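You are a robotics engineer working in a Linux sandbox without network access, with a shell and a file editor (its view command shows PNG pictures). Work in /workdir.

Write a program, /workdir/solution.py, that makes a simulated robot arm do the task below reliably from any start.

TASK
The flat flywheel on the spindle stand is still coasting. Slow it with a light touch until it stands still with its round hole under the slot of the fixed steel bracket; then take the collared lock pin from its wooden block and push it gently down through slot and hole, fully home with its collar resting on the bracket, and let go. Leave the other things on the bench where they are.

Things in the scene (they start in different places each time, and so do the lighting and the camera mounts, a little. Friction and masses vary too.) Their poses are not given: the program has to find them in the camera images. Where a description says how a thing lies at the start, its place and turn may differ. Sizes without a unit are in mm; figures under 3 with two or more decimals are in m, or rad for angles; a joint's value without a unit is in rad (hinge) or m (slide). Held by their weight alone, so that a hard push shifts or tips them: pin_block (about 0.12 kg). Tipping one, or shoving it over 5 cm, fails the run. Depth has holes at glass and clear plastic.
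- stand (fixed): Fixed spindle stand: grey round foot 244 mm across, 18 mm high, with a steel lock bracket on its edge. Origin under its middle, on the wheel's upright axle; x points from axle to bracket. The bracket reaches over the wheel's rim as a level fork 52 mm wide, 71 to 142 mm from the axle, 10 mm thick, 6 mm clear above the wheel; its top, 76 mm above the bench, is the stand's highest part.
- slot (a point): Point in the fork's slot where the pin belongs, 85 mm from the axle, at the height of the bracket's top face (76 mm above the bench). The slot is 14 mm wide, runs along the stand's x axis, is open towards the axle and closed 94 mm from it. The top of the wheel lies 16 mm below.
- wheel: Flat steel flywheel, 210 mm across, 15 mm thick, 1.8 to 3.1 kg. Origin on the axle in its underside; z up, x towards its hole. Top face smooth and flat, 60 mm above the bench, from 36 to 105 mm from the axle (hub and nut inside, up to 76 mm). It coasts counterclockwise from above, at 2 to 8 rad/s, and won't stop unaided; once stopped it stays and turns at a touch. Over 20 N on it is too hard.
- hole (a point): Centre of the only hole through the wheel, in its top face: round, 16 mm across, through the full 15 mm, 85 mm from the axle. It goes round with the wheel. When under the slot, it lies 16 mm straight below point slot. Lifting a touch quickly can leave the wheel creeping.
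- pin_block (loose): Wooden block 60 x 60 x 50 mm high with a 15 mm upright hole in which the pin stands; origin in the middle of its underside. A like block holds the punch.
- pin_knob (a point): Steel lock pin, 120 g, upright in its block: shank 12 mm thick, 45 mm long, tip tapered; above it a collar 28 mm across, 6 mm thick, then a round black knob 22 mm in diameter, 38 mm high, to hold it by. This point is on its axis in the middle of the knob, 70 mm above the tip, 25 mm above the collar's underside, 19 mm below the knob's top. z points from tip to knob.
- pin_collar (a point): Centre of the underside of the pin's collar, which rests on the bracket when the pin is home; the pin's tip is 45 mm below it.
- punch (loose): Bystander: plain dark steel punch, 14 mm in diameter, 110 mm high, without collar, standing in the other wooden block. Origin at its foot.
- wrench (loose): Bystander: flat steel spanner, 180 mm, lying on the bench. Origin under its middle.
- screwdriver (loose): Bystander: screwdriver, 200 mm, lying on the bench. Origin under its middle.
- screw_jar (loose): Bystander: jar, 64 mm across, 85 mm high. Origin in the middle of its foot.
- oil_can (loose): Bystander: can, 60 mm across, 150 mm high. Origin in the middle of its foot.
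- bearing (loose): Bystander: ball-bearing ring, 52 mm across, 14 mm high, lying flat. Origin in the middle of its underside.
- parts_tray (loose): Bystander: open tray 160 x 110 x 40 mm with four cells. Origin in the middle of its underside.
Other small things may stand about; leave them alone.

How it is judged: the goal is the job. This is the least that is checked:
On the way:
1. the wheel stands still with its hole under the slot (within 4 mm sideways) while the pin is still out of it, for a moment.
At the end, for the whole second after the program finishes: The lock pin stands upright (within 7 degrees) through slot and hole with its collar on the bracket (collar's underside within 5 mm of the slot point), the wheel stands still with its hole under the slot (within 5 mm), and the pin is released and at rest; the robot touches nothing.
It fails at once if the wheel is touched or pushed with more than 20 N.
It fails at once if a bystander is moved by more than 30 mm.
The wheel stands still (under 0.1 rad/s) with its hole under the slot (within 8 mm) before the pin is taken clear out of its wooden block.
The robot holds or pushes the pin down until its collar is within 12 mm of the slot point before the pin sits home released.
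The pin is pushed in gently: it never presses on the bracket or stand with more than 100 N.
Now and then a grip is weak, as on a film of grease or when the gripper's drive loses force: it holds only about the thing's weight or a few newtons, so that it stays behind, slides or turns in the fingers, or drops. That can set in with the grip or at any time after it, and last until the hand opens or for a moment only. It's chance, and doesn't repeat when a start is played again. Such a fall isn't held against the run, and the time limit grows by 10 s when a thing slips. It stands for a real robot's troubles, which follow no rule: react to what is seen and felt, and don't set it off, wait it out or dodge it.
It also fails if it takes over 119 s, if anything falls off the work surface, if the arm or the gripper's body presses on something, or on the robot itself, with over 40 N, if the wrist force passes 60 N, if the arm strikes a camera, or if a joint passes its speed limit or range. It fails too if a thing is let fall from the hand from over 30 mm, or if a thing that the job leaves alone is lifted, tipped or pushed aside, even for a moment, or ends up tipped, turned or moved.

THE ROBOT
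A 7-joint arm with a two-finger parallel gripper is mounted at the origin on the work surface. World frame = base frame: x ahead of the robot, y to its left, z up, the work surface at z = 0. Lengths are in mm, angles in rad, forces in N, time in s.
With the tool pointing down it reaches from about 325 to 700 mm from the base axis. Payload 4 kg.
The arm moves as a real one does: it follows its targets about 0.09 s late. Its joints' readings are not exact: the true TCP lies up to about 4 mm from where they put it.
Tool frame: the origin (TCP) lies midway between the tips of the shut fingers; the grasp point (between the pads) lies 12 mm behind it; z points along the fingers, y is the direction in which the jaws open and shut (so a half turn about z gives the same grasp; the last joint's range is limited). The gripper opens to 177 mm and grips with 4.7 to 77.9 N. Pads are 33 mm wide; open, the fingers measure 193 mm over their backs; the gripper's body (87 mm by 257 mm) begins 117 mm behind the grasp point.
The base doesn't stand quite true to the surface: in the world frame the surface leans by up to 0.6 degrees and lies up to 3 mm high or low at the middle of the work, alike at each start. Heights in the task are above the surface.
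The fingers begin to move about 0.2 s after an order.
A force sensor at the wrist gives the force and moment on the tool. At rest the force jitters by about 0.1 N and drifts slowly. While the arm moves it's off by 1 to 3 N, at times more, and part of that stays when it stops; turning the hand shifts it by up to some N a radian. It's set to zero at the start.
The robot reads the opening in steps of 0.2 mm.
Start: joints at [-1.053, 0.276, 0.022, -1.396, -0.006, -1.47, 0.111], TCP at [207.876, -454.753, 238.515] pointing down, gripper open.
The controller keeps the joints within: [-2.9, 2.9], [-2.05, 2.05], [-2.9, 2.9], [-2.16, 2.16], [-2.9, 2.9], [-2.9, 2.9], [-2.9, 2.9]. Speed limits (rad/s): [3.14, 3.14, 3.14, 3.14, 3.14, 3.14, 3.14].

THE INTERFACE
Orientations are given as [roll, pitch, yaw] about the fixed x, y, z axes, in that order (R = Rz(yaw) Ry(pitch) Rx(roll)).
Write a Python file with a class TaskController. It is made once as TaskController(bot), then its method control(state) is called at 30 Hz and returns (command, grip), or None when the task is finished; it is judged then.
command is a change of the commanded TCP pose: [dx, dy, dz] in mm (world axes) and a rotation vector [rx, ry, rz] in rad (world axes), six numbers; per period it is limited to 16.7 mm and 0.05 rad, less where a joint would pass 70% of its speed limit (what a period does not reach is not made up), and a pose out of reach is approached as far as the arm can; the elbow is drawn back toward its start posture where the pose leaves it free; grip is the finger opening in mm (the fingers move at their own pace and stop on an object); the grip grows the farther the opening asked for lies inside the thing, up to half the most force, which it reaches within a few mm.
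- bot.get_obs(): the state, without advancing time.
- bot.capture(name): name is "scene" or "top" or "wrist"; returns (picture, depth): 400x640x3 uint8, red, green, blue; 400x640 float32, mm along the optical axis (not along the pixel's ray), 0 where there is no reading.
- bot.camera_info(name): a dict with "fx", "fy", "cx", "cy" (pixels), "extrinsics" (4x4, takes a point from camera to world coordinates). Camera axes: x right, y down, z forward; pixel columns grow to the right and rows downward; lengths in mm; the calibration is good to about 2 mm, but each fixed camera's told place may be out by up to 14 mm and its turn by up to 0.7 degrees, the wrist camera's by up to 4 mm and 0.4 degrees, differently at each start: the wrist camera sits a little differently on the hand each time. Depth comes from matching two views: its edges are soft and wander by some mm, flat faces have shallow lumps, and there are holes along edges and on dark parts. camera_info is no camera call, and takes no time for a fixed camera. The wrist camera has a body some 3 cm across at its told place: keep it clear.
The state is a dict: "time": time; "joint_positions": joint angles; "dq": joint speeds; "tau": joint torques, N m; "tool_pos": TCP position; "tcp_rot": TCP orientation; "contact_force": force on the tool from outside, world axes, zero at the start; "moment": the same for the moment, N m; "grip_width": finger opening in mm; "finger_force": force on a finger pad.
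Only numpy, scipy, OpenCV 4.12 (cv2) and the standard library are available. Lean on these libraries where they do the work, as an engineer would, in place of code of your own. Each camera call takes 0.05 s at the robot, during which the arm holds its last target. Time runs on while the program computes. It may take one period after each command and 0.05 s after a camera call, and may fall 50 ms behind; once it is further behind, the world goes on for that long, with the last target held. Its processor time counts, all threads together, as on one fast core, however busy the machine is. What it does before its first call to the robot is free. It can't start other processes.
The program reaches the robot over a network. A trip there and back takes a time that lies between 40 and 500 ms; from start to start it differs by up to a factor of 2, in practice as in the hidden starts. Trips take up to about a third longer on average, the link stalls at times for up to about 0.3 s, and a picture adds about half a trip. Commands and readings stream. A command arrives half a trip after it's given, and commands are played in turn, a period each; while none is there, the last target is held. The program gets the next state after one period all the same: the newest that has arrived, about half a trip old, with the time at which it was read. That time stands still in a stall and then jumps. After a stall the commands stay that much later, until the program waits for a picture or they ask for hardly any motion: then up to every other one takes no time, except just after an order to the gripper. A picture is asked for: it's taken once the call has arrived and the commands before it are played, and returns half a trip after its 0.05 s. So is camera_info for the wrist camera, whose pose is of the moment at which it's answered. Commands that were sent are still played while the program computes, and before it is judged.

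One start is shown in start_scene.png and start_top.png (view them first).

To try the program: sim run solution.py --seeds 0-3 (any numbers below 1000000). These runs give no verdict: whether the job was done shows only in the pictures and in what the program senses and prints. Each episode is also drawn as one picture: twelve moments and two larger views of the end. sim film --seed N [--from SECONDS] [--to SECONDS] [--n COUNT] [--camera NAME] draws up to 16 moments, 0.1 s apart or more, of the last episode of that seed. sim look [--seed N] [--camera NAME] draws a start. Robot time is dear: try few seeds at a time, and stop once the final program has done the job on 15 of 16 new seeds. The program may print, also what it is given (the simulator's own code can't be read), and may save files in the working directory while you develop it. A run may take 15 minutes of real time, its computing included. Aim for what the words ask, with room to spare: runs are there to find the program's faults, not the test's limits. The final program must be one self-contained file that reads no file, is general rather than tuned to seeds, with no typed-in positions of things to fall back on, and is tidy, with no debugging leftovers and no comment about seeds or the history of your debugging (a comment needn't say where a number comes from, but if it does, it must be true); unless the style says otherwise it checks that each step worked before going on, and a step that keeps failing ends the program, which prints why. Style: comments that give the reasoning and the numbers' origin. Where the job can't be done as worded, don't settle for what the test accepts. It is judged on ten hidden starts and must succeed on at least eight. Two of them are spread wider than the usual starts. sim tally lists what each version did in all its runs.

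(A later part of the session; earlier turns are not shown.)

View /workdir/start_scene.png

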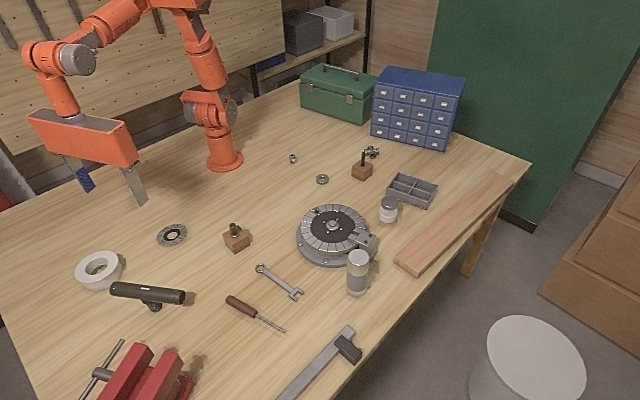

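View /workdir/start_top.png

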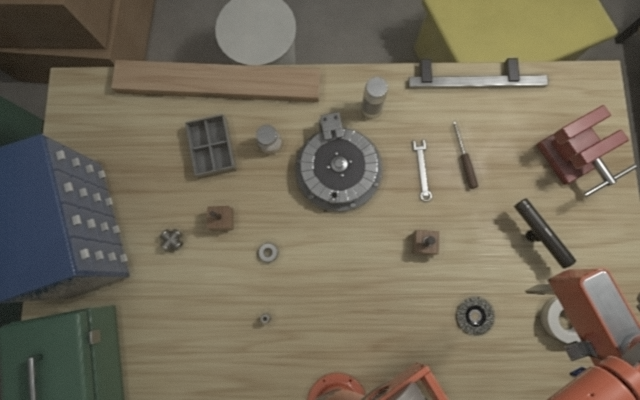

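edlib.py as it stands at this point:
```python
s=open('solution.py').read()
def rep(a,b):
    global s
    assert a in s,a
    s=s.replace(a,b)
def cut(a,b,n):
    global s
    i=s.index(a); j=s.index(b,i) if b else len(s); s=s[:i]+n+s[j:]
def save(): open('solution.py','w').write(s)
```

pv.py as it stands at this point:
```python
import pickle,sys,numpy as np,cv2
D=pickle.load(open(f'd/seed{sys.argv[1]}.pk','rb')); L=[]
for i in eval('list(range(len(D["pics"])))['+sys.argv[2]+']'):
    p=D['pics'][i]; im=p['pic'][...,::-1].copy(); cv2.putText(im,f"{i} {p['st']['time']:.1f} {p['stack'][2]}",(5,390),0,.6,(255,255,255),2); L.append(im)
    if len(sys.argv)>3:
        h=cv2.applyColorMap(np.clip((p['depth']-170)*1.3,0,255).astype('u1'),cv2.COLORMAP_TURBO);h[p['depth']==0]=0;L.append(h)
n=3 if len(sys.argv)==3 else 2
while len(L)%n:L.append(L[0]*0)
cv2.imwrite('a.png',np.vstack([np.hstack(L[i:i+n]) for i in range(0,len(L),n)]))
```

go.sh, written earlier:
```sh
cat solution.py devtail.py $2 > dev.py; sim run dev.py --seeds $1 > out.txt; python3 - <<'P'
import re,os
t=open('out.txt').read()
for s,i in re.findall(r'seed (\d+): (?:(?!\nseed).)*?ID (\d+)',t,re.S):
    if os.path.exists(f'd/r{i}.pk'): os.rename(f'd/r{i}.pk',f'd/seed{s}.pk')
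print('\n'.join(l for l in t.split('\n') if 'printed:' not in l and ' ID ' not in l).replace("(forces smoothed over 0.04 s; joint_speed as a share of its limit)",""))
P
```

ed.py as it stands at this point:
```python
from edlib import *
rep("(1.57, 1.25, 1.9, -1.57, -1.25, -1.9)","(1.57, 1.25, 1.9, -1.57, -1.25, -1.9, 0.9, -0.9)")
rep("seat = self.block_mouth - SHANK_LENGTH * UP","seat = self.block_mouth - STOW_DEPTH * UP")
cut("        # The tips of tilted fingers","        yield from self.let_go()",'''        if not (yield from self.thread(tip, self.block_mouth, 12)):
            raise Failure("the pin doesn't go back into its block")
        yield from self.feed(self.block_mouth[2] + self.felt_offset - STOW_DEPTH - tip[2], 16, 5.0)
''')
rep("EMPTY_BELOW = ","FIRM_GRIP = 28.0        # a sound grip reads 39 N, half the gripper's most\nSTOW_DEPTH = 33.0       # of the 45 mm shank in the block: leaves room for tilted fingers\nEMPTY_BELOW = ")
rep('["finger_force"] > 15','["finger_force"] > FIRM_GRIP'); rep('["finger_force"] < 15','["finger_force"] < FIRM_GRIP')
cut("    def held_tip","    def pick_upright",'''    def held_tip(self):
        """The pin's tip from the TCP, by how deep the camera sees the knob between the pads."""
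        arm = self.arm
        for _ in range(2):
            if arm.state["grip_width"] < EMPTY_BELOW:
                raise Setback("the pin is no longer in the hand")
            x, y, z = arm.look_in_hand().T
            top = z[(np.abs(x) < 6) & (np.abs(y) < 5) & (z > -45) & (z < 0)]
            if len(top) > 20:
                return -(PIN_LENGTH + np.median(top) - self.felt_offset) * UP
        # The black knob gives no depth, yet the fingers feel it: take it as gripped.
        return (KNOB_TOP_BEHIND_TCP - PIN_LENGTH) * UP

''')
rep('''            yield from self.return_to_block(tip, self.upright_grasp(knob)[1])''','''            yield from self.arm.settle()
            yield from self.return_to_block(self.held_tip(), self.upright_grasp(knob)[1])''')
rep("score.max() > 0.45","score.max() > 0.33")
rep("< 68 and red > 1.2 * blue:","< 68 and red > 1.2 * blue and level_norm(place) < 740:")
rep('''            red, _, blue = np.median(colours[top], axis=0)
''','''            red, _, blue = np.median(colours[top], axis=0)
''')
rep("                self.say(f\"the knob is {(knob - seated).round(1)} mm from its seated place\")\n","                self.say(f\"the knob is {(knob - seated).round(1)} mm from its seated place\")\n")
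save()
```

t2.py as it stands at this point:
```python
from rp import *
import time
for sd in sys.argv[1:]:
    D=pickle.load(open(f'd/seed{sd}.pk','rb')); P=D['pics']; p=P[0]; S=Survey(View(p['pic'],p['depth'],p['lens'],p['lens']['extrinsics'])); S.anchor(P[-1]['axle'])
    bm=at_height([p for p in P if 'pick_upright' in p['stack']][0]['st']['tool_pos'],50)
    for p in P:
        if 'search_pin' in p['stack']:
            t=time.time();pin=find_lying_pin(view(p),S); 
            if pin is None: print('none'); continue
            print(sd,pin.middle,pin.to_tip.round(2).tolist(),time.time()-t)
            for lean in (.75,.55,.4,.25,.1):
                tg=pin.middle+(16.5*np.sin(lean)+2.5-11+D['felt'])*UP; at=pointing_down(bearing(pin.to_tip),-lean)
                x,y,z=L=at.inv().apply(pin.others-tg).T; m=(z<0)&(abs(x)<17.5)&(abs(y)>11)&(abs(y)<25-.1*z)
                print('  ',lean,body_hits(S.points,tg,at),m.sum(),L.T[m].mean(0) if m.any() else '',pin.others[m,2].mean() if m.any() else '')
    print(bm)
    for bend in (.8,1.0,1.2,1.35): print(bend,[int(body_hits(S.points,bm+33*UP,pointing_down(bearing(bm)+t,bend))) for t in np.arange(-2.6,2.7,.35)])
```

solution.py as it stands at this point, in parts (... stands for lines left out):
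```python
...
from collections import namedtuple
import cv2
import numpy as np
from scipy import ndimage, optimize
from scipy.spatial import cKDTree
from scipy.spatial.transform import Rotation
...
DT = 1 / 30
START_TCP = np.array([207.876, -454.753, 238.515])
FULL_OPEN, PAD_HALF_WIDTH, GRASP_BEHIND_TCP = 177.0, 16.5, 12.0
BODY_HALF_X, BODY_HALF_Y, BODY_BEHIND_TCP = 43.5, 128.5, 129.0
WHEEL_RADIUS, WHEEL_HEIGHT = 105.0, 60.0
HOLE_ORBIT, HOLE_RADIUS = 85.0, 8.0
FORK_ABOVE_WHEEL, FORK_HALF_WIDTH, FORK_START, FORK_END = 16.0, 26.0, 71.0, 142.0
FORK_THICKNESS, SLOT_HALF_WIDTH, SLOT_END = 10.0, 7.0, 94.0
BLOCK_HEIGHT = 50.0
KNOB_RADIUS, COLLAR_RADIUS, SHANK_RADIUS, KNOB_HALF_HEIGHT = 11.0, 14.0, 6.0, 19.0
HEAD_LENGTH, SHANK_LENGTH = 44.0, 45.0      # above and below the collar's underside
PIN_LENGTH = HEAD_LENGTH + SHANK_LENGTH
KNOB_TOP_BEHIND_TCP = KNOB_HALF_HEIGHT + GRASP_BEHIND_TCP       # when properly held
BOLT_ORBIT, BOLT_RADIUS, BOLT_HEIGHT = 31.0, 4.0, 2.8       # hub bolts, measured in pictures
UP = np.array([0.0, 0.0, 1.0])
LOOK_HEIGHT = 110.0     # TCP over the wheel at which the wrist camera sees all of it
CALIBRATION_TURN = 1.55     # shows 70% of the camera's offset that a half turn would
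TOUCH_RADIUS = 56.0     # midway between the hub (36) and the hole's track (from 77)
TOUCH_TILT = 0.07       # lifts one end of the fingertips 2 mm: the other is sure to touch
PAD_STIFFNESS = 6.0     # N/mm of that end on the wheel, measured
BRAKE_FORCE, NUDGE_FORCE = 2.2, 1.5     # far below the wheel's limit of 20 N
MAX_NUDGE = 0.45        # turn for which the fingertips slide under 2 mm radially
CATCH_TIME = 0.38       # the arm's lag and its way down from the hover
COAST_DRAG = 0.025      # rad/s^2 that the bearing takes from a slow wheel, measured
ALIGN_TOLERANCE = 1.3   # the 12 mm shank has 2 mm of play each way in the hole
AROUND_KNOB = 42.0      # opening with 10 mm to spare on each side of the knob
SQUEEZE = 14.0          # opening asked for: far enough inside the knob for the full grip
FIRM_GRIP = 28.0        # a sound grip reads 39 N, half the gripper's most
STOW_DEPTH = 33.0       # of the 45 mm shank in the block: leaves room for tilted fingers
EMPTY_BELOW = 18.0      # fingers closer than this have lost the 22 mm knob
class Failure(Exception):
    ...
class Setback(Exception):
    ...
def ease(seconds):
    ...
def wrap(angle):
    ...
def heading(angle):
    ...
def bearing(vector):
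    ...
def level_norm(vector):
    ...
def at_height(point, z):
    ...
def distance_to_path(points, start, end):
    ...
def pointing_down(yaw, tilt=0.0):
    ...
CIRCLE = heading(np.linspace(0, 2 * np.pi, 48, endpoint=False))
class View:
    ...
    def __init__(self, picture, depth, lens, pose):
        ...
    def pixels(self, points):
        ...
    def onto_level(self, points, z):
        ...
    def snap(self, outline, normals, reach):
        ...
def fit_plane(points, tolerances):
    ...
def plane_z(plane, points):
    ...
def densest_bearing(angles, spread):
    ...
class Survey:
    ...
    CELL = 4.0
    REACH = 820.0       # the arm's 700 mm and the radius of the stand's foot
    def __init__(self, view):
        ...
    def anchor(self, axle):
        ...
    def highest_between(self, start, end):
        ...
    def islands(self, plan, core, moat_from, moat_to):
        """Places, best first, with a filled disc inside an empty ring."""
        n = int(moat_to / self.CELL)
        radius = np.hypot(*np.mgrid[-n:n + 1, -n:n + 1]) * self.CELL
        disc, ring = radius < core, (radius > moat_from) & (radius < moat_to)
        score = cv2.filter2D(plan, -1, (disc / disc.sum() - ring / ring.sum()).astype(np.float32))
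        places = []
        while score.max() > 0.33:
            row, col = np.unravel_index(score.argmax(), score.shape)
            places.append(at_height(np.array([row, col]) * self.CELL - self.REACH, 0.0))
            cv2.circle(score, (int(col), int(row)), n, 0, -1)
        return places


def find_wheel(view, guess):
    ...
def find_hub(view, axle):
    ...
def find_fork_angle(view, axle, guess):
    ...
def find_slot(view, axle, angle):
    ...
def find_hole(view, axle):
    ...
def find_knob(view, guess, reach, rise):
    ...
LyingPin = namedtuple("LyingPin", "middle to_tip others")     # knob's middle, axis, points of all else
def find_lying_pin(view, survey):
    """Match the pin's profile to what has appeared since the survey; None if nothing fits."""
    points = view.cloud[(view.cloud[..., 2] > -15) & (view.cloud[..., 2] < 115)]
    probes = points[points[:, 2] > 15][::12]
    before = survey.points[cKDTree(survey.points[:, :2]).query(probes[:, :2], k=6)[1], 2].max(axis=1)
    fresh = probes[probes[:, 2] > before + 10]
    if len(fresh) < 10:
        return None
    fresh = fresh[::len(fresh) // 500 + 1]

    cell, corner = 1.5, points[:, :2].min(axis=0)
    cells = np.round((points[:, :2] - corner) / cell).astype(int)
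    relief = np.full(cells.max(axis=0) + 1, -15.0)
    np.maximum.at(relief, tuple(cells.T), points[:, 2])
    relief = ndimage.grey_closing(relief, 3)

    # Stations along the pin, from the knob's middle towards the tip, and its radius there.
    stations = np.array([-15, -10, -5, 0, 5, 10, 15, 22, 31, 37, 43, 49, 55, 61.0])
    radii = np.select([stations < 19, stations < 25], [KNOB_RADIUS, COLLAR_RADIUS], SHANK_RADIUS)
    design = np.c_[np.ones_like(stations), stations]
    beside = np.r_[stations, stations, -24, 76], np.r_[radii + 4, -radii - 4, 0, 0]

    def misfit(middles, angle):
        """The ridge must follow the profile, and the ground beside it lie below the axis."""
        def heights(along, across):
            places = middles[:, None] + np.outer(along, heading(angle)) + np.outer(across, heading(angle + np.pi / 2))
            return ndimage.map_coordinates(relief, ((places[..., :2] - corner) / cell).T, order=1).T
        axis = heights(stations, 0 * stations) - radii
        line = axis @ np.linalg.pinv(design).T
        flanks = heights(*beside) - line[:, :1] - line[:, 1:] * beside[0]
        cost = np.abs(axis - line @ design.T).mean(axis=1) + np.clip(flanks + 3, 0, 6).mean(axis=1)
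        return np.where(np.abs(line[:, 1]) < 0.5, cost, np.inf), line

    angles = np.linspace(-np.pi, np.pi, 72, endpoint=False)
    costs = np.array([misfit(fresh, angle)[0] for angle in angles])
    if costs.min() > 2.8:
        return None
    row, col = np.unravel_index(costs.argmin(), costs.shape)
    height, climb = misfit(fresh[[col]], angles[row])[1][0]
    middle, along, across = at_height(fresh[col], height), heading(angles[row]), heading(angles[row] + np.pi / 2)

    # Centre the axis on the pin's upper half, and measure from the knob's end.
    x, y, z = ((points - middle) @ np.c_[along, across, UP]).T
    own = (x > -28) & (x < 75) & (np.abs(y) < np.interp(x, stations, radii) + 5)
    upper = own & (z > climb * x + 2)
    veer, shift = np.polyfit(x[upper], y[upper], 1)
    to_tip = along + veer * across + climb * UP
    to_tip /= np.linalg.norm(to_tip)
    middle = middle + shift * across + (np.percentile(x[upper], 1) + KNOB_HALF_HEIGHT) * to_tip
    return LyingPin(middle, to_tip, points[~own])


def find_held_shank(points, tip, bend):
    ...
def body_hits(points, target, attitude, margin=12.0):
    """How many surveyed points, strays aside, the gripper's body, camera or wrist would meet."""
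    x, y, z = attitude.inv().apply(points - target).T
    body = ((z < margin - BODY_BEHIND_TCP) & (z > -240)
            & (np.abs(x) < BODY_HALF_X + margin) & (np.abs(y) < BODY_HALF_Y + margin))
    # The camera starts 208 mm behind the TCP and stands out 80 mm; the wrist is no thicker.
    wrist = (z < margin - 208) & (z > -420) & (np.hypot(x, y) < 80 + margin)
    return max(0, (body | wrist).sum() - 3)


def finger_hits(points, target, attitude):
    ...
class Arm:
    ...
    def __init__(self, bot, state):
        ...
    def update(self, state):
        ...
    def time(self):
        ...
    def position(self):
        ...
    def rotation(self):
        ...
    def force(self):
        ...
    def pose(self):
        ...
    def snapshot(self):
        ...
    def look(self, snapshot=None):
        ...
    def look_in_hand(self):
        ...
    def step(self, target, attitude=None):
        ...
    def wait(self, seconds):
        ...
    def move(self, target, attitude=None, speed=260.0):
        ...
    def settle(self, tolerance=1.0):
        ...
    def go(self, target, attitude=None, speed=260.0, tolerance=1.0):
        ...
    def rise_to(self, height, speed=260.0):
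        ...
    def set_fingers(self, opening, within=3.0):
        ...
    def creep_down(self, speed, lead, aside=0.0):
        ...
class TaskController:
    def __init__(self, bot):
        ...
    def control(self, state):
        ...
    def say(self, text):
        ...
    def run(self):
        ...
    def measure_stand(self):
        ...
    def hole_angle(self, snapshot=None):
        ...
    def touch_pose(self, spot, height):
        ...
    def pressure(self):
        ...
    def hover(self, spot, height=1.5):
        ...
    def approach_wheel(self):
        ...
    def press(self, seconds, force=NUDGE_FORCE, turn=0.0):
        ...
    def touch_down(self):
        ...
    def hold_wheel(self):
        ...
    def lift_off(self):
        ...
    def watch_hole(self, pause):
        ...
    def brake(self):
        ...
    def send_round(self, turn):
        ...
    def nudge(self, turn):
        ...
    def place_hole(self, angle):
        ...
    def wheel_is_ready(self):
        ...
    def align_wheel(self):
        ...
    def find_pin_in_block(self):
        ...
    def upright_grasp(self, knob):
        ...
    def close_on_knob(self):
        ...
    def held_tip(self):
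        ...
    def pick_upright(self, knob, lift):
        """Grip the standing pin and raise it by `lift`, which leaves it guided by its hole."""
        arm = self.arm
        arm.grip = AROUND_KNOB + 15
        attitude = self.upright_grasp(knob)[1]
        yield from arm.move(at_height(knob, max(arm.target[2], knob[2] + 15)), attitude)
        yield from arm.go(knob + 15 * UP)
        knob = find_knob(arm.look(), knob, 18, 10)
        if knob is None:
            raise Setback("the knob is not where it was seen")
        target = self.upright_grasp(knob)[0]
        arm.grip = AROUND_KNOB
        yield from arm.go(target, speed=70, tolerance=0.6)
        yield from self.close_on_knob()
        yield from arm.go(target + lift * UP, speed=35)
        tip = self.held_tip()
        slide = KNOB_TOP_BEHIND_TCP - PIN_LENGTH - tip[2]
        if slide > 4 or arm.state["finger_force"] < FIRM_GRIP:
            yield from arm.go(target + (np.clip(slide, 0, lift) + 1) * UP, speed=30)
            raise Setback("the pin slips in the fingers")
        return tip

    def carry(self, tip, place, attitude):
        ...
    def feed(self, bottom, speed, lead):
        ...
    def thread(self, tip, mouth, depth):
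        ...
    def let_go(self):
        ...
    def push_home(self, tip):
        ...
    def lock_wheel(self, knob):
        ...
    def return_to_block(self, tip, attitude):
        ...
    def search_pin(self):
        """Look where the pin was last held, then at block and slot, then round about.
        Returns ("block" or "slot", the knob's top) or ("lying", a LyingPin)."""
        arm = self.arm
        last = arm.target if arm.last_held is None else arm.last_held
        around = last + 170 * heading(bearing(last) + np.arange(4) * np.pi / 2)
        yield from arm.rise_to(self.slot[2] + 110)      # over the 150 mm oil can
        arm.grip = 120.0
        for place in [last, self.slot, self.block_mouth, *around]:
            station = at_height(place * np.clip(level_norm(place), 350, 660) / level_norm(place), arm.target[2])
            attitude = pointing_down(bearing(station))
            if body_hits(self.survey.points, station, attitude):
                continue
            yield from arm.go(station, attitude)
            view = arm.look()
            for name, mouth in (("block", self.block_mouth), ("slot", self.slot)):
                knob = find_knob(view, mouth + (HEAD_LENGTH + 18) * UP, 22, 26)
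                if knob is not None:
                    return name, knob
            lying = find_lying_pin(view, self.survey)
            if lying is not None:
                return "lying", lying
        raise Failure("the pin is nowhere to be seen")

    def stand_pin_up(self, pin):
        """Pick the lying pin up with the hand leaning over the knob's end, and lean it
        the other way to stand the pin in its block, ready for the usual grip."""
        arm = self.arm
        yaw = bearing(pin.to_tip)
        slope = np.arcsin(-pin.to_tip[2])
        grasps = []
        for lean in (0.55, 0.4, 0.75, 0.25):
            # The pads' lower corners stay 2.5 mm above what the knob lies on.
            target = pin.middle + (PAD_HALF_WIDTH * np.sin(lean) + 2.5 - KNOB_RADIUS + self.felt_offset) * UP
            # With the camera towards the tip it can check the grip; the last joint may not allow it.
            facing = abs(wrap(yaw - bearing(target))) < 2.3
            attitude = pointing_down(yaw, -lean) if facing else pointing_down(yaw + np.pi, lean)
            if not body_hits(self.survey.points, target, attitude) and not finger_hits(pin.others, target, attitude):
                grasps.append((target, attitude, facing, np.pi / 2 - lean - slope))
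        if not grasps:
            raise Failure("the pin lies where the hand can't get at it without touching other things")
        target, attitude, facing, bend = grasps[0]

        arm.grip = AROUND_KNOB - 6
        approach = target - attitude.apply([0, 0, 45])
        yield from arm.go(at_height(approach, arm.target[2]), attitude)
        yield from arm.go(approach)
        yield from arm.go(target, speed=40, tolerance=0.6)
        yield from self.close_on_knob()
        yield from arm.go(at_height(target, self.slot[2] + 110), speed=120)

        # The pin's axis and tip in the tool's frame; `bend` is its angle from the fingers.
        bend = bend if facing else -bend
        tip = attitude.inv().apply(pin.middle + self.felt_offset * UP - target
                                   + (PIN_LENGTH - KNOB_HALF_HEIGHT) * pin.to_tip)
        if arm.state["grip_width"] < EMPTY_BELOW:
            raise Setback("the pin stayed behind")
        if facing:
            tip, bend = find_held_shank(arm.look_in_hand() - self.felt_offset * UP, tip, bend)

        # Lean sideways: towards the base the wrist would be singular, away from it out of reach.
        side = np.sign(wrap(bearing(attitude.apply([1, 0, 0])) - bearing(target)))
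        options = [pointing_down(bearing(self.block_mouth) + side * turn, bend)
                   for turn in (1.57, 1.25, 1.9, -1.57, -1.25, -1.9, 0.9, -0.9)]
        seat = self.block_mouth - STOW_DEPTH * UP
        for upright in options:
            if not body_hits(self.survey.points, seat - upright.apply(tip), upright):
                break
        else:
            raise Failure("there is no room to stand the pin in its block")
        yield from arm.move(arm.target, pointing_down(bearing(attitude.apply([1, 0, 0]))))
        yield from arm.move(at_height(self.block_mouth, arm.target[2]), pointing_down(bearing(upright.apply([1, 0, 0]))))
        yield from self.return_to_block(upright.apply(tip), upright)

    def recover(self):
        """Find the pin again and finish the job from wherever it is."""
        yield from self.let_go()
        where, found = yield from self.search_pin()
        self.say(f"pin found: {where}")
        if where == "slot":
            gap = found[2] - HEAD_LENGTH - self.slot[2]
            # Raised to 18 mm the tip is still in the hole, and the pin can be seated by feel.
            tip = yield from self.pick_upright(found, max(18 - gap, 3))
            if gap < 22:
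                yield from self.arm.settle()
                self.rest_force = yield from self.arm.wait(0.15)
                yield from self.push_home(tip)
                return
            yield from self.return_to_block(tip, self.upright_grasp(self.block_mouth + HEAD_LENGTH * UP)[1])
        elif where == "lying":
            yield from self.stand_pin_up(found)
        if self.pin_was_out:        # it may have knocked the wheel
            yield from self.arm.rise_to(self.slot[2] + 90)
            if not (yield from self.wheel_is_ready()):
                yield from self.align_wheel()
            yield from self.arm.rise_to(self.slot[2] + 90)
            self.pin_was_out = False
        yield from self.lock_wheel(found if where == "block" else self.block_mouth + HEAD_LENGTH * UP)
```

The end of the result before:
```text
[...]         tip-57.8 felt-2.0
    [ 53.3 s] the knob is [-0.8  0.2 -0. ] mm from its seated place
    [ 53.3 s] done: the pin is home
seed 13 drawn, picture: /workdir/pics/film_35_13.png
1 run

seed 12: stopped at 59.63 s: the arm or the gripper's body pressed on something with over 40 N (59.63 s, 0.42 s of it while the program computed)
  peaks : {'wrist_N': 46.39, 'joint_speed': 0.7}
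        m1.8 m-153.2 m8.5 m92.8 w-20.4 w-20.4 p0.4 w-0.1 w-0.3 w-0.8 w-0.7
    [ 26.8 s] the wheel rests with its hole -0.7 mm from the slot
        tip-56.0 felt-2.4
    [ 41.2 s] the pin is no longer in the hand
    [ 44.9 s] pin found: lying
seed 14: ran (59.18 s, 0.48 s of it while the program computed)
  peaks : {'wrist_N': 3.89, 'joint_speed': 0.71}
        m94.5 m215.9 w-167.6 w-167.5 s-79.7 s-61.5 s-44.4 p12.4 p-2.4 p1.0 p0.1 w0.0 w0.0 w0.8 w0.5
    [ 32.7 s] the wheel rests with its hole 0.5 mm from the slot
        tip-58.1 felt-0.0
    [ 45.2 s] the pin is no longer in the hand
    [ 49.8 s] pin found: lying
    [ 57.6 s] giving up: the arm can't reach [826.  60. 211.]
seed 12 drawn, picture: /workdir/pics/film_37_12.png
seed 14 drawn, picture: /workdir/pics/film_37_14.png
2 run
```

```bash
cd /workdir; sim film --seed 12 --from 52 --to 59.6 --n 8 --camera scene; cp "$(ls -t pics/* | head -1)" a.png
```

View /workdir/a.png

View /workdir/pics/film_37_14.png

```text
picture: /workdir/pics/part_0_12.png
```

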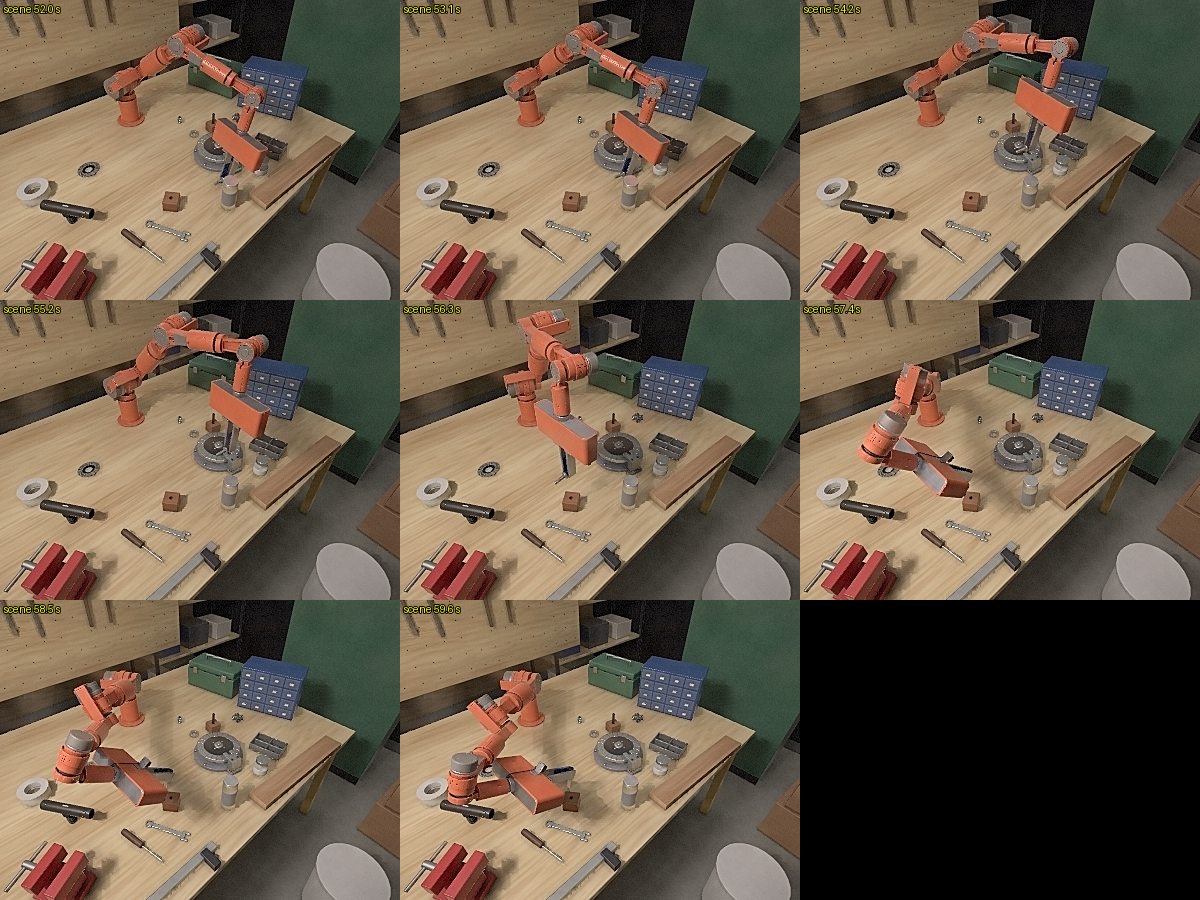

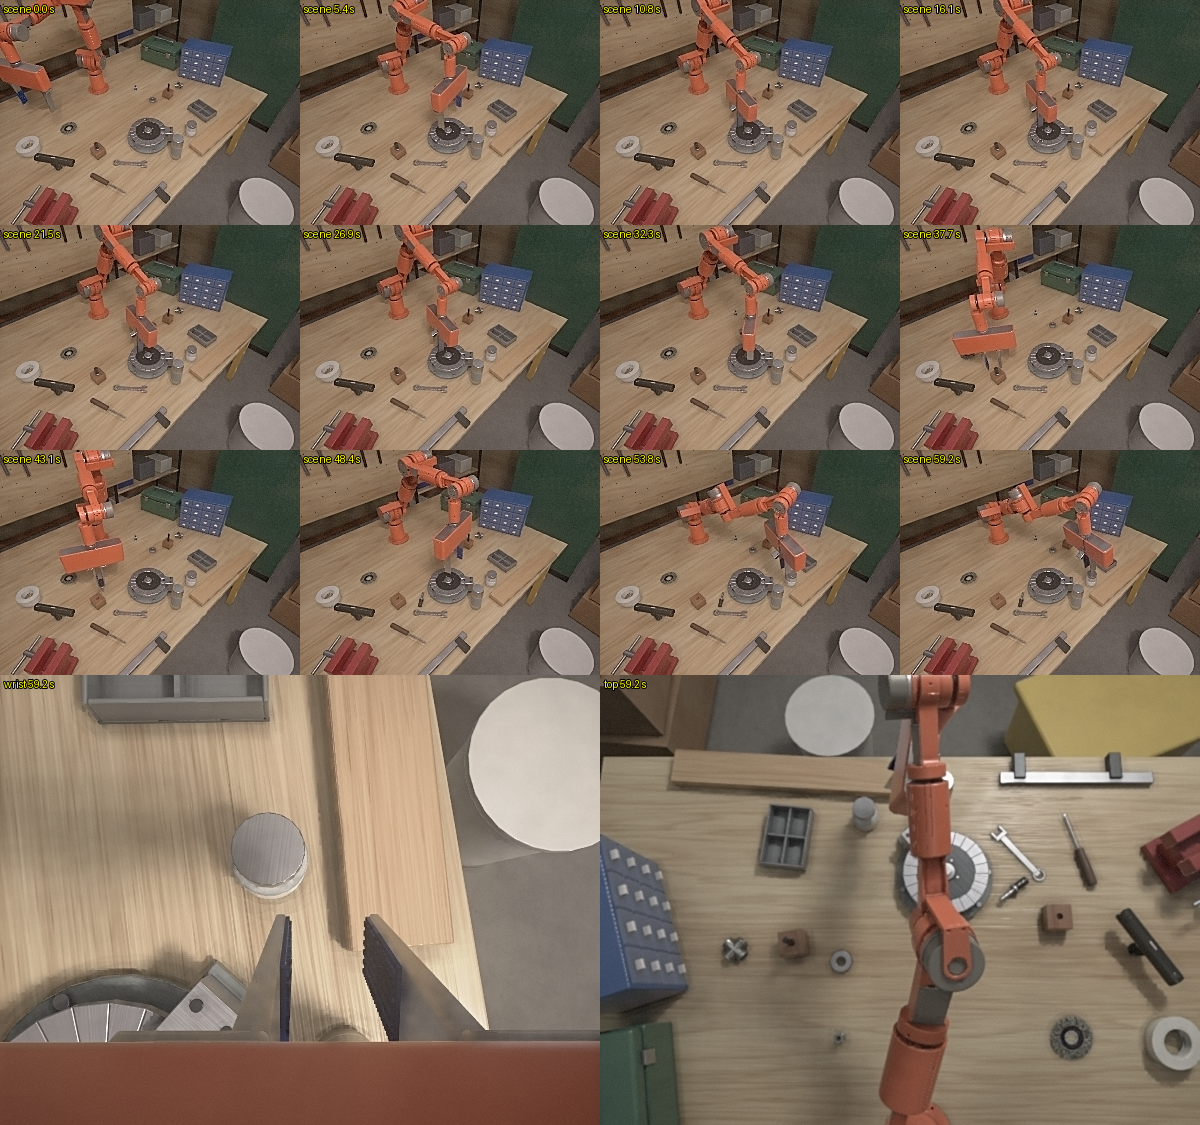

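```bash
cd /workdir; cat > ed.py <<'E'
from edlib import *
rep("score.max() > 0.33","score.max() > 0.45")
rep("probes = points[points[:, 2] > 15][::12]","radius = level_norm(points)\n    probes = points[(points[:, 2] > 15) & (radius > 280) & (radius < 740)][::12]      # within reach")
cut("    # The camera starts 208","    return max(0, (body",'''    # The camera starts 208 mm behind the TCP and stands out 80 mm; the wrist's joints,
    # judged from pictures, lie 320 to 500 mm behind it.
    wrist = (z < margin - 208) & (z > -500) & (np.hypot(x, y) < np.where(z > -320, 80, 115) + margin)
''')
cut("        grasps = []","        arm.grip = AROUND_KNOB - 6",'''        for lean in (0.6, 0.45, 0.75, 0.3):
            # The pads' lower corners stay 2.5 mm above what the knob lies on.
            target = pin.middle + (PAD_HALF_WIDTH * np.sin(lean) + 2.5 - KNOB_RADIUS + self.felt_offset) * UP
            # With the camera towards the tip it can check the grip; the last joint may not allow it.
            facing = abs(wrap(yaw - bearing(target))) < 2.3
            attitude = pointing_down(yaw, -lean) if facing else pointing_down(yaw + np.pi, lean)
            hand_yaw = bearing(attitude.apply([1, 0, 0]))
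            bend = (np.pi / 2 - lean - slope) * (1 if facing else -1)       # from fingers to pin
            stow_yaw = self.stowing_yaw(bend, np.sign(wrap(hand_yaw - bearing(target))))
            if not (stow_yaw is None or body_hits(self.survey.points, target, attitude)
                    or finger_hits(pin.others, target, attitude)):
                break
        else:
            raise Failure("the pin lies where the hand can't stand it up without touching other things")

''')
rep('''        # The pin's axis and tip in the tool's frame; `bend` is its angle from the fingers.
        bend = bend if facing else -bend
''','''        # The pin's tip in the tool's frame.
''')
cut("        # Lean sideways:","    def recover",'''        # Travel with the hand upright, which keeps the wrist high.
        yield from arm.move(arm.target, pointing_down(hand_yaw))
        yield from arm.move(at_height(self.block_mouth, arm.target[2]), pointing_down(stow_yaw))
        leaning = pointing_down(stow_yaw, bend)
        yield from self.return_to_block(leaning.apply(tip), leaning)

''')
rep("    def stand_pin_up",'''    def stowing_yaw(self, tilt, side):
        """Yaw, to the given side if possible, at which the tilted hand has room at the block.
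        It leans sideways: towards the base the wrist is singular, away from it out of reach."""
        target = self.block_mouth + (PIN_LENGTH - KNOB_HALF_HEIGHT - STOW_DEPTH) * UP
        for turn in (1.57, 1.25, 1.9, -1.57, -1.25, -1.9, 0.9, -0.9):
            yaw = bearing(target) + side * turn
            if not body_hits(self.survey.points, target, pointing_down(yaw, tilt)):
                return yaw
        return None

    def stand_pin_up''')
save()
E
python3 ed.py; sed 's/    if costs.min() > 2.8:/    b=fresh[costs.min(0).argmin()]; far=level_norm(fresh-b)>90; print("cost",costs.min(),len(fresh),costs[:,far].min(initial=99))\n&/' solution.py > sol_dbg.py; sed 's/^import time/import time\nfrom sol_dbg import */' t2.py > t2b.py; python3 t2b.py 10 14; python3 pv.py 14 -1: d
```

View /workdir/a.png

```text
cost 0.5989000351300852 270 2.9679353038129817
10 [573.  107.5  14. ] [-0.56, 0.83, 0.07] 0.1512315273284912
   0.75 57 471 [-11.8 -22.7 -70.3] 60.188396967447716
   0.55 0 37 [-16.  -28.8 -63.6] 60.0343670421571
   0.4 0 0  
   0.25 0 0  
   0.1 0 0  
cost 0.8575513877338636 265 1.5278256662337215
10 [579.3  93.6  11.4] [-0.52, 0.85, 0.11] 0.24483275413513184
   0.75 177 1031 [ -6.9 -21.4 -57.9] 51.92160675968283
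   0.55 0 575 [-10.9 -21.5 -50.1] 48.562140684428684
   0.4 0 297 [-13.6 -22.5 -42.2] 42.95463824531469
   0.25 0 105 [-14.2 -22.4 -22.9] 25.708673677766424
   0.1 0 56 [-13.7 -21.5 -13.4] 16.53787209917986
[400.2 281.1  50. ]
0.8 [0, 0, 0, 0, 0, 0, 0, 0, 0, 220, 1718, 1162, 0, 0, 0, 0]
1.0 [0, 0, 0, 0, 0, 0, 0, 0, 0, 1457, 4905, 4270, 130, 0, 0, 0]
1.2 [0, 0, 0, 0, 99, 15, 0, 0, 1, 1426, 5728, 6851, 5695, 1831, 0, 0]
1.35 [0, 0, 1541, 2544, 455, 342, 0, 0, 0, 805, 4534, 6913, 7128, 3635, 0, 0]
cost 3.1082606956200793 224 4.252481344548142
none
[ 504.4 -343.1   50. ]
0.8 [0, 0, 0, 0, 0, 0, 0, 0, 0, 0, 0, 0, 0, 0, 0, 0]
1.0 [0, 0, 0, 0, 0, 0, 0, 0, 0, 0, 0, 0, 0, 0, 0, 0]
1.2 [0, 0, 201, 473, 327, 308, 226, 0, 0, 0, 0, 285, 187, 0, 0, 0]
1.35 [0, 0, 1134, 1030, 893, 756, 328, 0, 0, 0, 6, 500, 2490, 2222, 110, 3]
```

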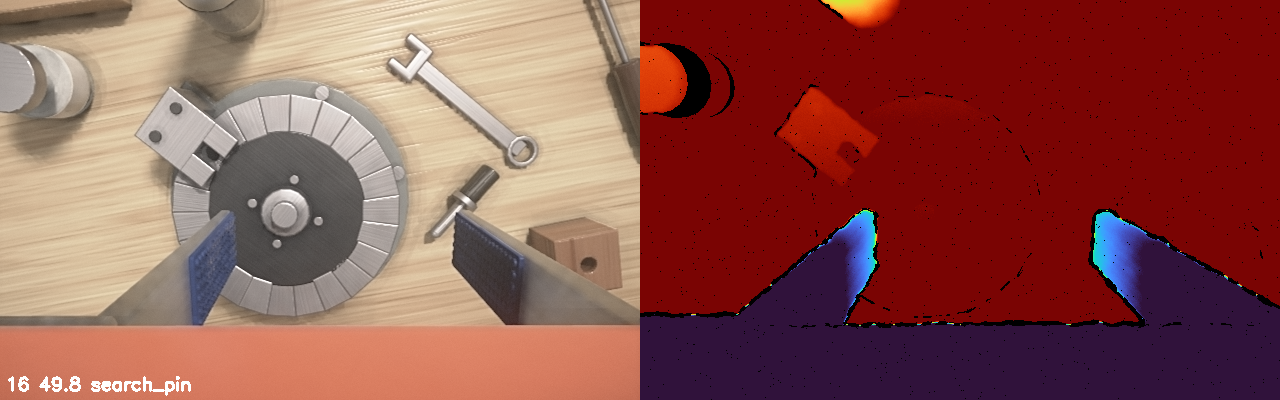

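```bash
cd /workdir; cat > ed.py <<'E'
from edlib import *
rep("    if costs.min() > 2.8:","    if costs.min() > 1.4:       # mm; a pin in plain view fits to better than 1")
rep("        arm.grip = 120.0\n","        arm.grip = 0.0      # shut fingers hide least; the hand stays 50 mm short of each place\n")
rep('''            station = at_height(place * np.clip(level_norm(place), 350, 660) / level_norm(place), arm.target[2])''','''            reach = np.clip(level_norm(place) - 50, 335, 640)
            station = at_height(reach * heading(bearing(place)), arm.target[2])''')
rep('''            if not (stow_yaw is None or body_hits(self.survey.points, target, attitude)
                    or finger_hits(pin.others, target, attitude)):''','''            in_reach = level_norm(target - attitude.apply([0, 0, 350])) < 760       # the wrist's place
            if (in_reach and stow_yaw is not None and not body_hits(self.survey.points, target, attitude)
                    and not finger_hits(pin.others, target, attitude)):''')
rep('''        yield from arm.go(knob + 15 * UP)
''','''        yield from arm.go(knob + 15 * UP)
        yield from arm.set_fingers(arm.grip)
''')
save()
E
python3 ed.py; bash go.sh 14-15 drop.py
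```

```text
seed 14: ran (74.89 s, 0.92 s of it while the program computed)
  peaks : {'wrist_N': 5.35, 'joint_speed': 0.71}
        m100.2 m214.1 w-158.6 w-158.6 s-71.2 s-52.4 s-31.9 p7.7 p-0.5 w-1.9 w-1.9 p-1.9 p-0.6 w0.5 w0.5 w1.2 w1.3
    [ 37.5 s] the wheel rests with its hole 1.3 mm from the slot
        tip-60.7 felt-0.4
    [ 50.3 s] the pin is no longer in the hand
    [ 54.0 s] pin found: lying
    [ 66.7 s] the pin stayed behind
    [ 73.3 s] giving up: the arm can't reach [ 603. -275.  240.]
seed 15: ran (108.03 s, 0.53 s of it while the program computed)
  peaks : {'wrist_N': 10.07, 'joint_speed': 0.58}
        m242.7 m56.4 w-211.1 w-211.1 s-128.6 s-115.7 s-103.3 s-92.8 s-82.4 s-72.9 s-64.4 s-56.5 s-49.4 s-43.1 s-37.4 s-33.1 s-29.5 s-26.4 s-24.0 s-22.4 p-21.6 p2.1 p-0.8 w-0.8 w-1.0 w-0.9 w-0.8
    [ 38.5 s] the wheel rests with its hole -0.8 mm from the slot
        tip-57.3 felt-0.3
    [ 52.6 s] the pin is no longer in the hand
    [ 56.4 s] pin found: lying
        w-1.8 w-1.9
    [ 85.0 s] the wheel rests with its hole -1.9 mm from the slot
        tip-57.8 felt-0.3 tip-57.9 felt-0.3
    [106.5 s] the knob is [-0.3  1.1  0.5] mm from its seated place
    [106.5 s] done: the pin is home
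seed 14 drawn, picture: /workdir/pics/film_39_14.png
seed 15 drawn, picture: /workdir/pics/film_39_15.png
2 run
```

```bash
cd /workdir; python3 - <<'E'
import pickle,numpy as np
np.set_printoptions(suppress=True,precision=2,linewidth=200)
D=pickle.load(open('d/seed14.pk','rb'))
for i,(n,t,st,g,f) in enumerate(D['log']):
    if (st['time']>54 and i%12==0) or (43.5<st['time']<47.5 and i%8==0): print(f"{st['time']:.1f}",n[1:4],t.round(),(st['tool_pos']-t).round(),st['joint_positions'],round(st['finger_force']),round(st['grip_width'],1))
E
python3 pv.py 14 -3:
```

View /workdir/a.png

```text
43.8 ['pick_upright', 'close_on_knob', 'wait'] [ 504. -343.   66.] [-0.  0. -2.] [-0.5   0.63 -0.02 -1.34  0.01 -1.18  0.08] 0 42.0
44.0 ['pick_upright', 'close_on_knob', 'wait'] [ 504. -343.   66.] [-0.  0. -1.] [-0.5   0.62 -0.01 -1.34  0.01 -1.18  0.08] 0 38.0
44.3 ['pick_upright', 'close_on_knob', 'wait'] [ 504. -343.   66.] [-0.  0. -0.] [-0.51  0.62 -0.   -1.34  0.   -1.18  0.09] 39 21.3
44.6 ['pick_upright', 'go', 'move'] [ 504. -343.   72.] [-0.  0. -5.] [-0.51  0.62  0.   -1.34 -0.   -1.18  0.09] 39 21.3
44.7 ['pick_upright', 'go', 'move'] [ 504. -343.   85.] [ -0.   0. -18.] [-0.51  0.62  0.01 -1.35 -0.   -1.18  0.09] 39 21.3
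45.1 ['pick_upright', 'go', 'settle'] [ 504. -343.   88.] [ -1.   1. -17.] [-0.52  0.61  0.01 -1.34 -0.01 -1.19  0.09] 39 21.3
45.4 ['pick_upright', 'go', 'settle'] [ 504. -343.   88.] [-0. -0. -2.] [-0.52  0.6   0.02 -1.32 -0.01 -1.22  0.1 ] 39 21.3
46.2 ['carry', 'rise_to', 'move'] [ 504. -343.   93.] [ 1. -0. -4.] [-0.53  0.6   0.03 -1.32 -0.02 -1.23  0.1 ] 39 21.3
46.4 ['carry', 'rise_to', 'move'] [ 504. -343.  118.] [  0.  -0. -29.] [-0.53  0.6   0.03 -1.32 -0.02 -1.23  0.1 ] 39 21.3
46.7 ['carry', 'rise_to', 'move'] [ 504. -343.  147.] [ -1.   1. -44.] [-0.53  0.58  0.04 -1.3  -0.02 -1.26  0.1 ] 39 21.3
47.0 ['carry', 'go', 'move'] [ 505. -342.  159.] [ -0.  -0. -24.] [-0.54  0.56  0.05 -1.25 -0.03 -1.33  0.11] 39 21.3
47.2 ['carry', 'go', 'move'] [ 516. -320.  159.] [-12. -23.  -2.] [-0.54  0.55  0.06 -1.21 -0.03 -1.39  0.11] 39 21.3
54.2 ['stand_pin_up', 'go', 'move'] [ 574. -112.  214.] [-1.  5.  0.] [-0.09  0.48 -0.   -1.17  0.   -1.49  0.09] 0 0.5
54.6 ['stand_pin_up', 'go', 'move'] [ 587. -190.  214.] [-13.  78.   2.] [-0.1   0.49 -0.   -1.15  0.01 -1.51  0.11] 0 0.7
55.0 ['stand_pin_up', 'go', 'move'] [ 601. -268.  214.] [-13.  87.   2.] [-0.27  0.68  0.02 -0.83  0.06 -1.74  0.33] 0 35.8
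55.4 ['stand_pin_up', 'go', 'settle'] [ 602. -273.  214.] [ 1. 24.  4.] [-0.42  0.96  0.13 -0.3   0.07 -2.09  0.63] 0 36.1
55.8 ['stand_pin_up', 'go', 'settle'] [ 602. -273.  214.] [-2.  6. -3.] [-0.49  1.02  0.52 -0.15 -0.26 -2.21  0.73] 0 36.1
56.2 ['stand_pin_up', 'go', 'settle'] [ 602. -273.  214.] [-2.  7. -2.] [-0.5   1.    0.57 -0.19 -0.3  -2.2   0.75] 0 36.1
56.6 ['stand_pin_up', 'go', 'settle'] [ 602. -273.  214.] [-2.  6. -1.] [-0.51  0.99  0.6  -0.21 -0.32 -2.19  0.75] 0 36.1
57.0 ['stand_pin_up', 'go', 'settle'] [ 602. -273.  214.] [-2.  6. -1.] [-0.52  0.98  0.62 -0.23 -0.33 -2.19  0.76] 0 36.1
57.4 ['stand_pin_up', 'go', 'settle'] [ 602. -273.  214.] [-3. -2. -2.] [-0.58  0.99  0.97 -0.23 -0.63 -2.23  0.81] 0 36.1
57.8 ['stand_pin_up', 'go', 'settle'] [ 602. -273.  214.] [-1.  2. -2.] [-0.6   0.98  1.   -0.26 -0.64 -2.22  0.83] 0 36.1
58.2 ['stand_pin_up', 'go', 'settle'] [ 602. -273.  214.] [-1.  2. -2.] [-0.6   0.98  1.01 -0.27 -0.64 -2.22  0.83] 0 36.1
58.6 ['stand_pin_up', 'go', 'settle'] [ 602. -273.  214.] [-1.  2. -2.] [-0.6   0.98  1.01 -0.27 -0.65 -2.22  0.83] 0 36.1
59.0 ['stand_pin_up', 'go', 'settle'] [ 602. -273.  214.] [-1. -1.  1.] [-0.64  0.99  1.22 -0.28 -0.82 -2.25  0.86] 0 36.1
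59.4 ['stand_pin_up', 'go', 'move'] [ 602. -273.  181.] [-0.  0. 34.] [-0.64  0.99  1.22 -0.28 -0.82 -2.25  0.86] 0 36.1
59.8 ['stand_pin_up', 'go', 'move'] [ 602. -273.   72.] [  2.   2. 110.] [-0.72  0.95  1.07 -0.53 -0.6  -2.08  0.92] 0 36.1
60.2 ['stand_pin_up', 'go', 'settle'] [ 602. -273.   54.] [ 1. -0. 20.] [-0.78  0.94  0.88 -0.84 -0.44 -1.76  0.92] 0 36.1
60.6 ['stand_pin_up', 'go', 'settle'] [ 602. -273.   54.] [-1.  1. -1.] [-0.75  0.95  0.77 -0.86 -0.37 -1.71  0.88] 0 36.1
61.0 ['stand_pin_up', 'go', 'settle'] [ 602. -273.   54.] [-0.  0. -1.] [-0.71  0.95  0.69 -0.83 -0.32 -1.7   0.85] 0 36.1
61.3 ['stand_pin_up', 'go', 'move'] [ 601. -271.   50.] [ 1. -1.  4.] [-0.69  0.95  0.63 -0.82 -0.28 -1.7   0.83] 0 36.1
61.8 ['stand_pin_up', 'go', 'move'] [ 598. -266.   29.] [ 5. -7. 23.] [-0.66  0.94  0.56 -0.81 -0.23 -1.69  0.81] 0 36.1
62.2 ['stand_pin_up', 'go', 'move'] [ 596. -261.   12.] [ 3. -5. 19.] [-0.64  0.94  0.51 -0.86 -0.19 -1.63  0.79] 0 36.1
62.6 ['stand_pin_up', 'go', 'settle'] [ 595. -261.   11.] [ 1. -1.  3.] [-0.62  0.94  0.46 -0.9  -0.16 -1.58  0.78] 0 36.1
63.0 ['stand_pin_up', 'go', 'settle'] [ 595. -261.   11.] [-1.  1.  1.] [-0.61  0.94  0.42 -0.9  -0.14 -1.57  0.76] 0 36.1
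63.4 ['stand_pin_up', 'close_on_knob', 'wait'] [ 595. -261.   11.] [-0.  0. -0.] [-0.6   0.95  0.39 -0.89 -0.12 -1.57  0.75] 0 36.1
63.8 ['stand_pin_up', 'close_on_knob', 'wait'] [ 595. -261.   11.] [ 0.  0. -0.] [-0.59  0.95  0.37 -0.88 -0.1  -1.57  0.75] 0 36.1
64.2 ['stand_pin_up', 'close_on_knob', 'wait'] [ 595. -261.   11.] [ 0. -0. -0.] [-0.58  0.95  0.35 -0.88 -0.09 -1.57  0.74] 39 21.3
64.6 ['stand_pin_up', 'go', 'move'] [ 595. -261.   38.] [  0.   0. -27.] [-0.57  0.95  0.33 -0.87 -0.07 -1.57  0.73] 24 21.5
65.0 ['stand_pin_up', 'go', 'move'] [ 595. -261.  103.] [ -1.   1. -74.] [-0.56  0.95  0.33 -0.84 -0.06 -1.61  0.73] 0 15.4
65.4 ['stand_pin_up', 'go', 'move'] [ 595. -261.  166.] [ -1.  -1. -71.] [-0.56  0.91  0.33 -0.73 -0.06 -1.75  0.75] 0 13.9
65.8 ['stand_pin_up', 'go', 'settle'] [ 595. -261.  188.] [  2.   3. -27.] [-0.54  0.9   0.37 -0.56 -0.08 -1.92  0.77] 0 13.9
66.2 ['stand_pin_up', 'go', 'settle'] [ 595. -261.  188.] [1. 2. 3.] [-0.53  0.92  0.39 -0.44 -0.1  -2.02  0.78] 0 13.9
66.6 ['stand_pin_up', 'go', 'settle'] [ 595. -261.  188.] [ 0.  1. -0.] [-0.53  0.93  0.39 -0.44 -0.1  -2.03  0.78] 0 13.9
67.0 ['let_go', 'set_fingers'] [ 595. -261.  188.] [-0. -0. -0.] [-0.53  0.93  0.39 -0.44 -0.1  -2.03  0.78] 0 13.9
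67.4 ['let_go', 'go', 'move'] [ 596. -262.  193.] [-1.  1. -5.] [-0.53  0.93  0.39 -0.44 -0.1  -2.03  0.78] 0 41.8
67.8 ['let_go', 'go', 'move'] [ 602. -273.  233.] [ -6.  10. -38.] [-0.52  0.94  0.4  -0.38 -0.11 -2.07  0.78] 0 42.0
68.2 ['let_go', 'go', 'settle'] [ 603. -275.  240.] [ -3.   9. -32.] [-0.56  1.    0.97 -0.2  -0.63 -2.25  0.81] 0 42.0
68.6 ['let_go', 'go', 'settle'] [ 603. -275.  240.] [ -6.   5. -27.] [-0.65  1.    1.3  -0.28 -0.88 -2.27  0.87] 0 42.0
69.0 ['let_go', 'go', 'settle'] [ 603. -275.  240.] [ -5.   5. -24.] [-0.65  0.99  1.3  -0.29 -0.88 -2.27  0.87] 0 42.0
69.4 ['let_go', 'go', 'settle'] [ 603. -275.  240.] [ -5.   5. -24.] [-0.65  0.99  1.31 -0.29 -0.89 -2.27  0.87] 0 42.0
69.8 ['let_go', 'go', 'settle'] [ 603. -275.  240.] [ -5.   5. -24.] [-0.65  0.99  1.31 -0.29 -0.89 -2.27  0.87] 0 42.0
70.2 ['let_go', 'go', 'settle'] [ 603. -275.  240.] [-5.  3. -4.] [-0.71  1.02  1.78 -0.29 -1.32 -2.36  0.88] 0 42.0
70.6 ['let_go', 'go', 'settle'] [ 603. -275.  240.] [-6.  4. -7.] [-0.71  1.03  1.79 -0.3  -1.33 -2.36  0.88] 0 42.0
71.0 ['let_go', 'go', 'settle'] [ 603. -275.  240.] [-6.  4. -8.] [-0.71  1.03  1.79 -0.3  -1.33 -2.36  0.88] 0 42.0
71.4 ['let_go', 'go', 'settle'] [ 600. -273.  236.] [-2.  2. -3.] [-0.71  1.03  1.79 -0.3  -1.33 -2.36  0.88] 0 42.0
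71.8 ['let_go', 'go', 'settle'] [ 603. -275.  240.] [-6.  5. -7.] [-0.71  1.03  1.82 -0.3  -1.36 -2.37  0.88] 0 42.0
72.2 ['let_go', 'go', 'settle'] [ 603. -275.  240.] [-7.  4. -4.] [-0.71  1.03  1.84 -0.3  -1.38 -2.37  0.88] 0 42.0
72.6 ['let_go', 'go', 'settle'] [ 603. -275.  240.] [-7.  3. -4.] [-0.71  1.03  1.84 -0.3  -1.38 -2.37  0.88] 0 42.0
73.0 ['let_go', 'go', 'settle'] [ 603. -275.  240.] [-7.  3. -4.] [-0.71  1.03  1.84 -0.3  -1.38 -2.37  0.88] 0 42.0
```

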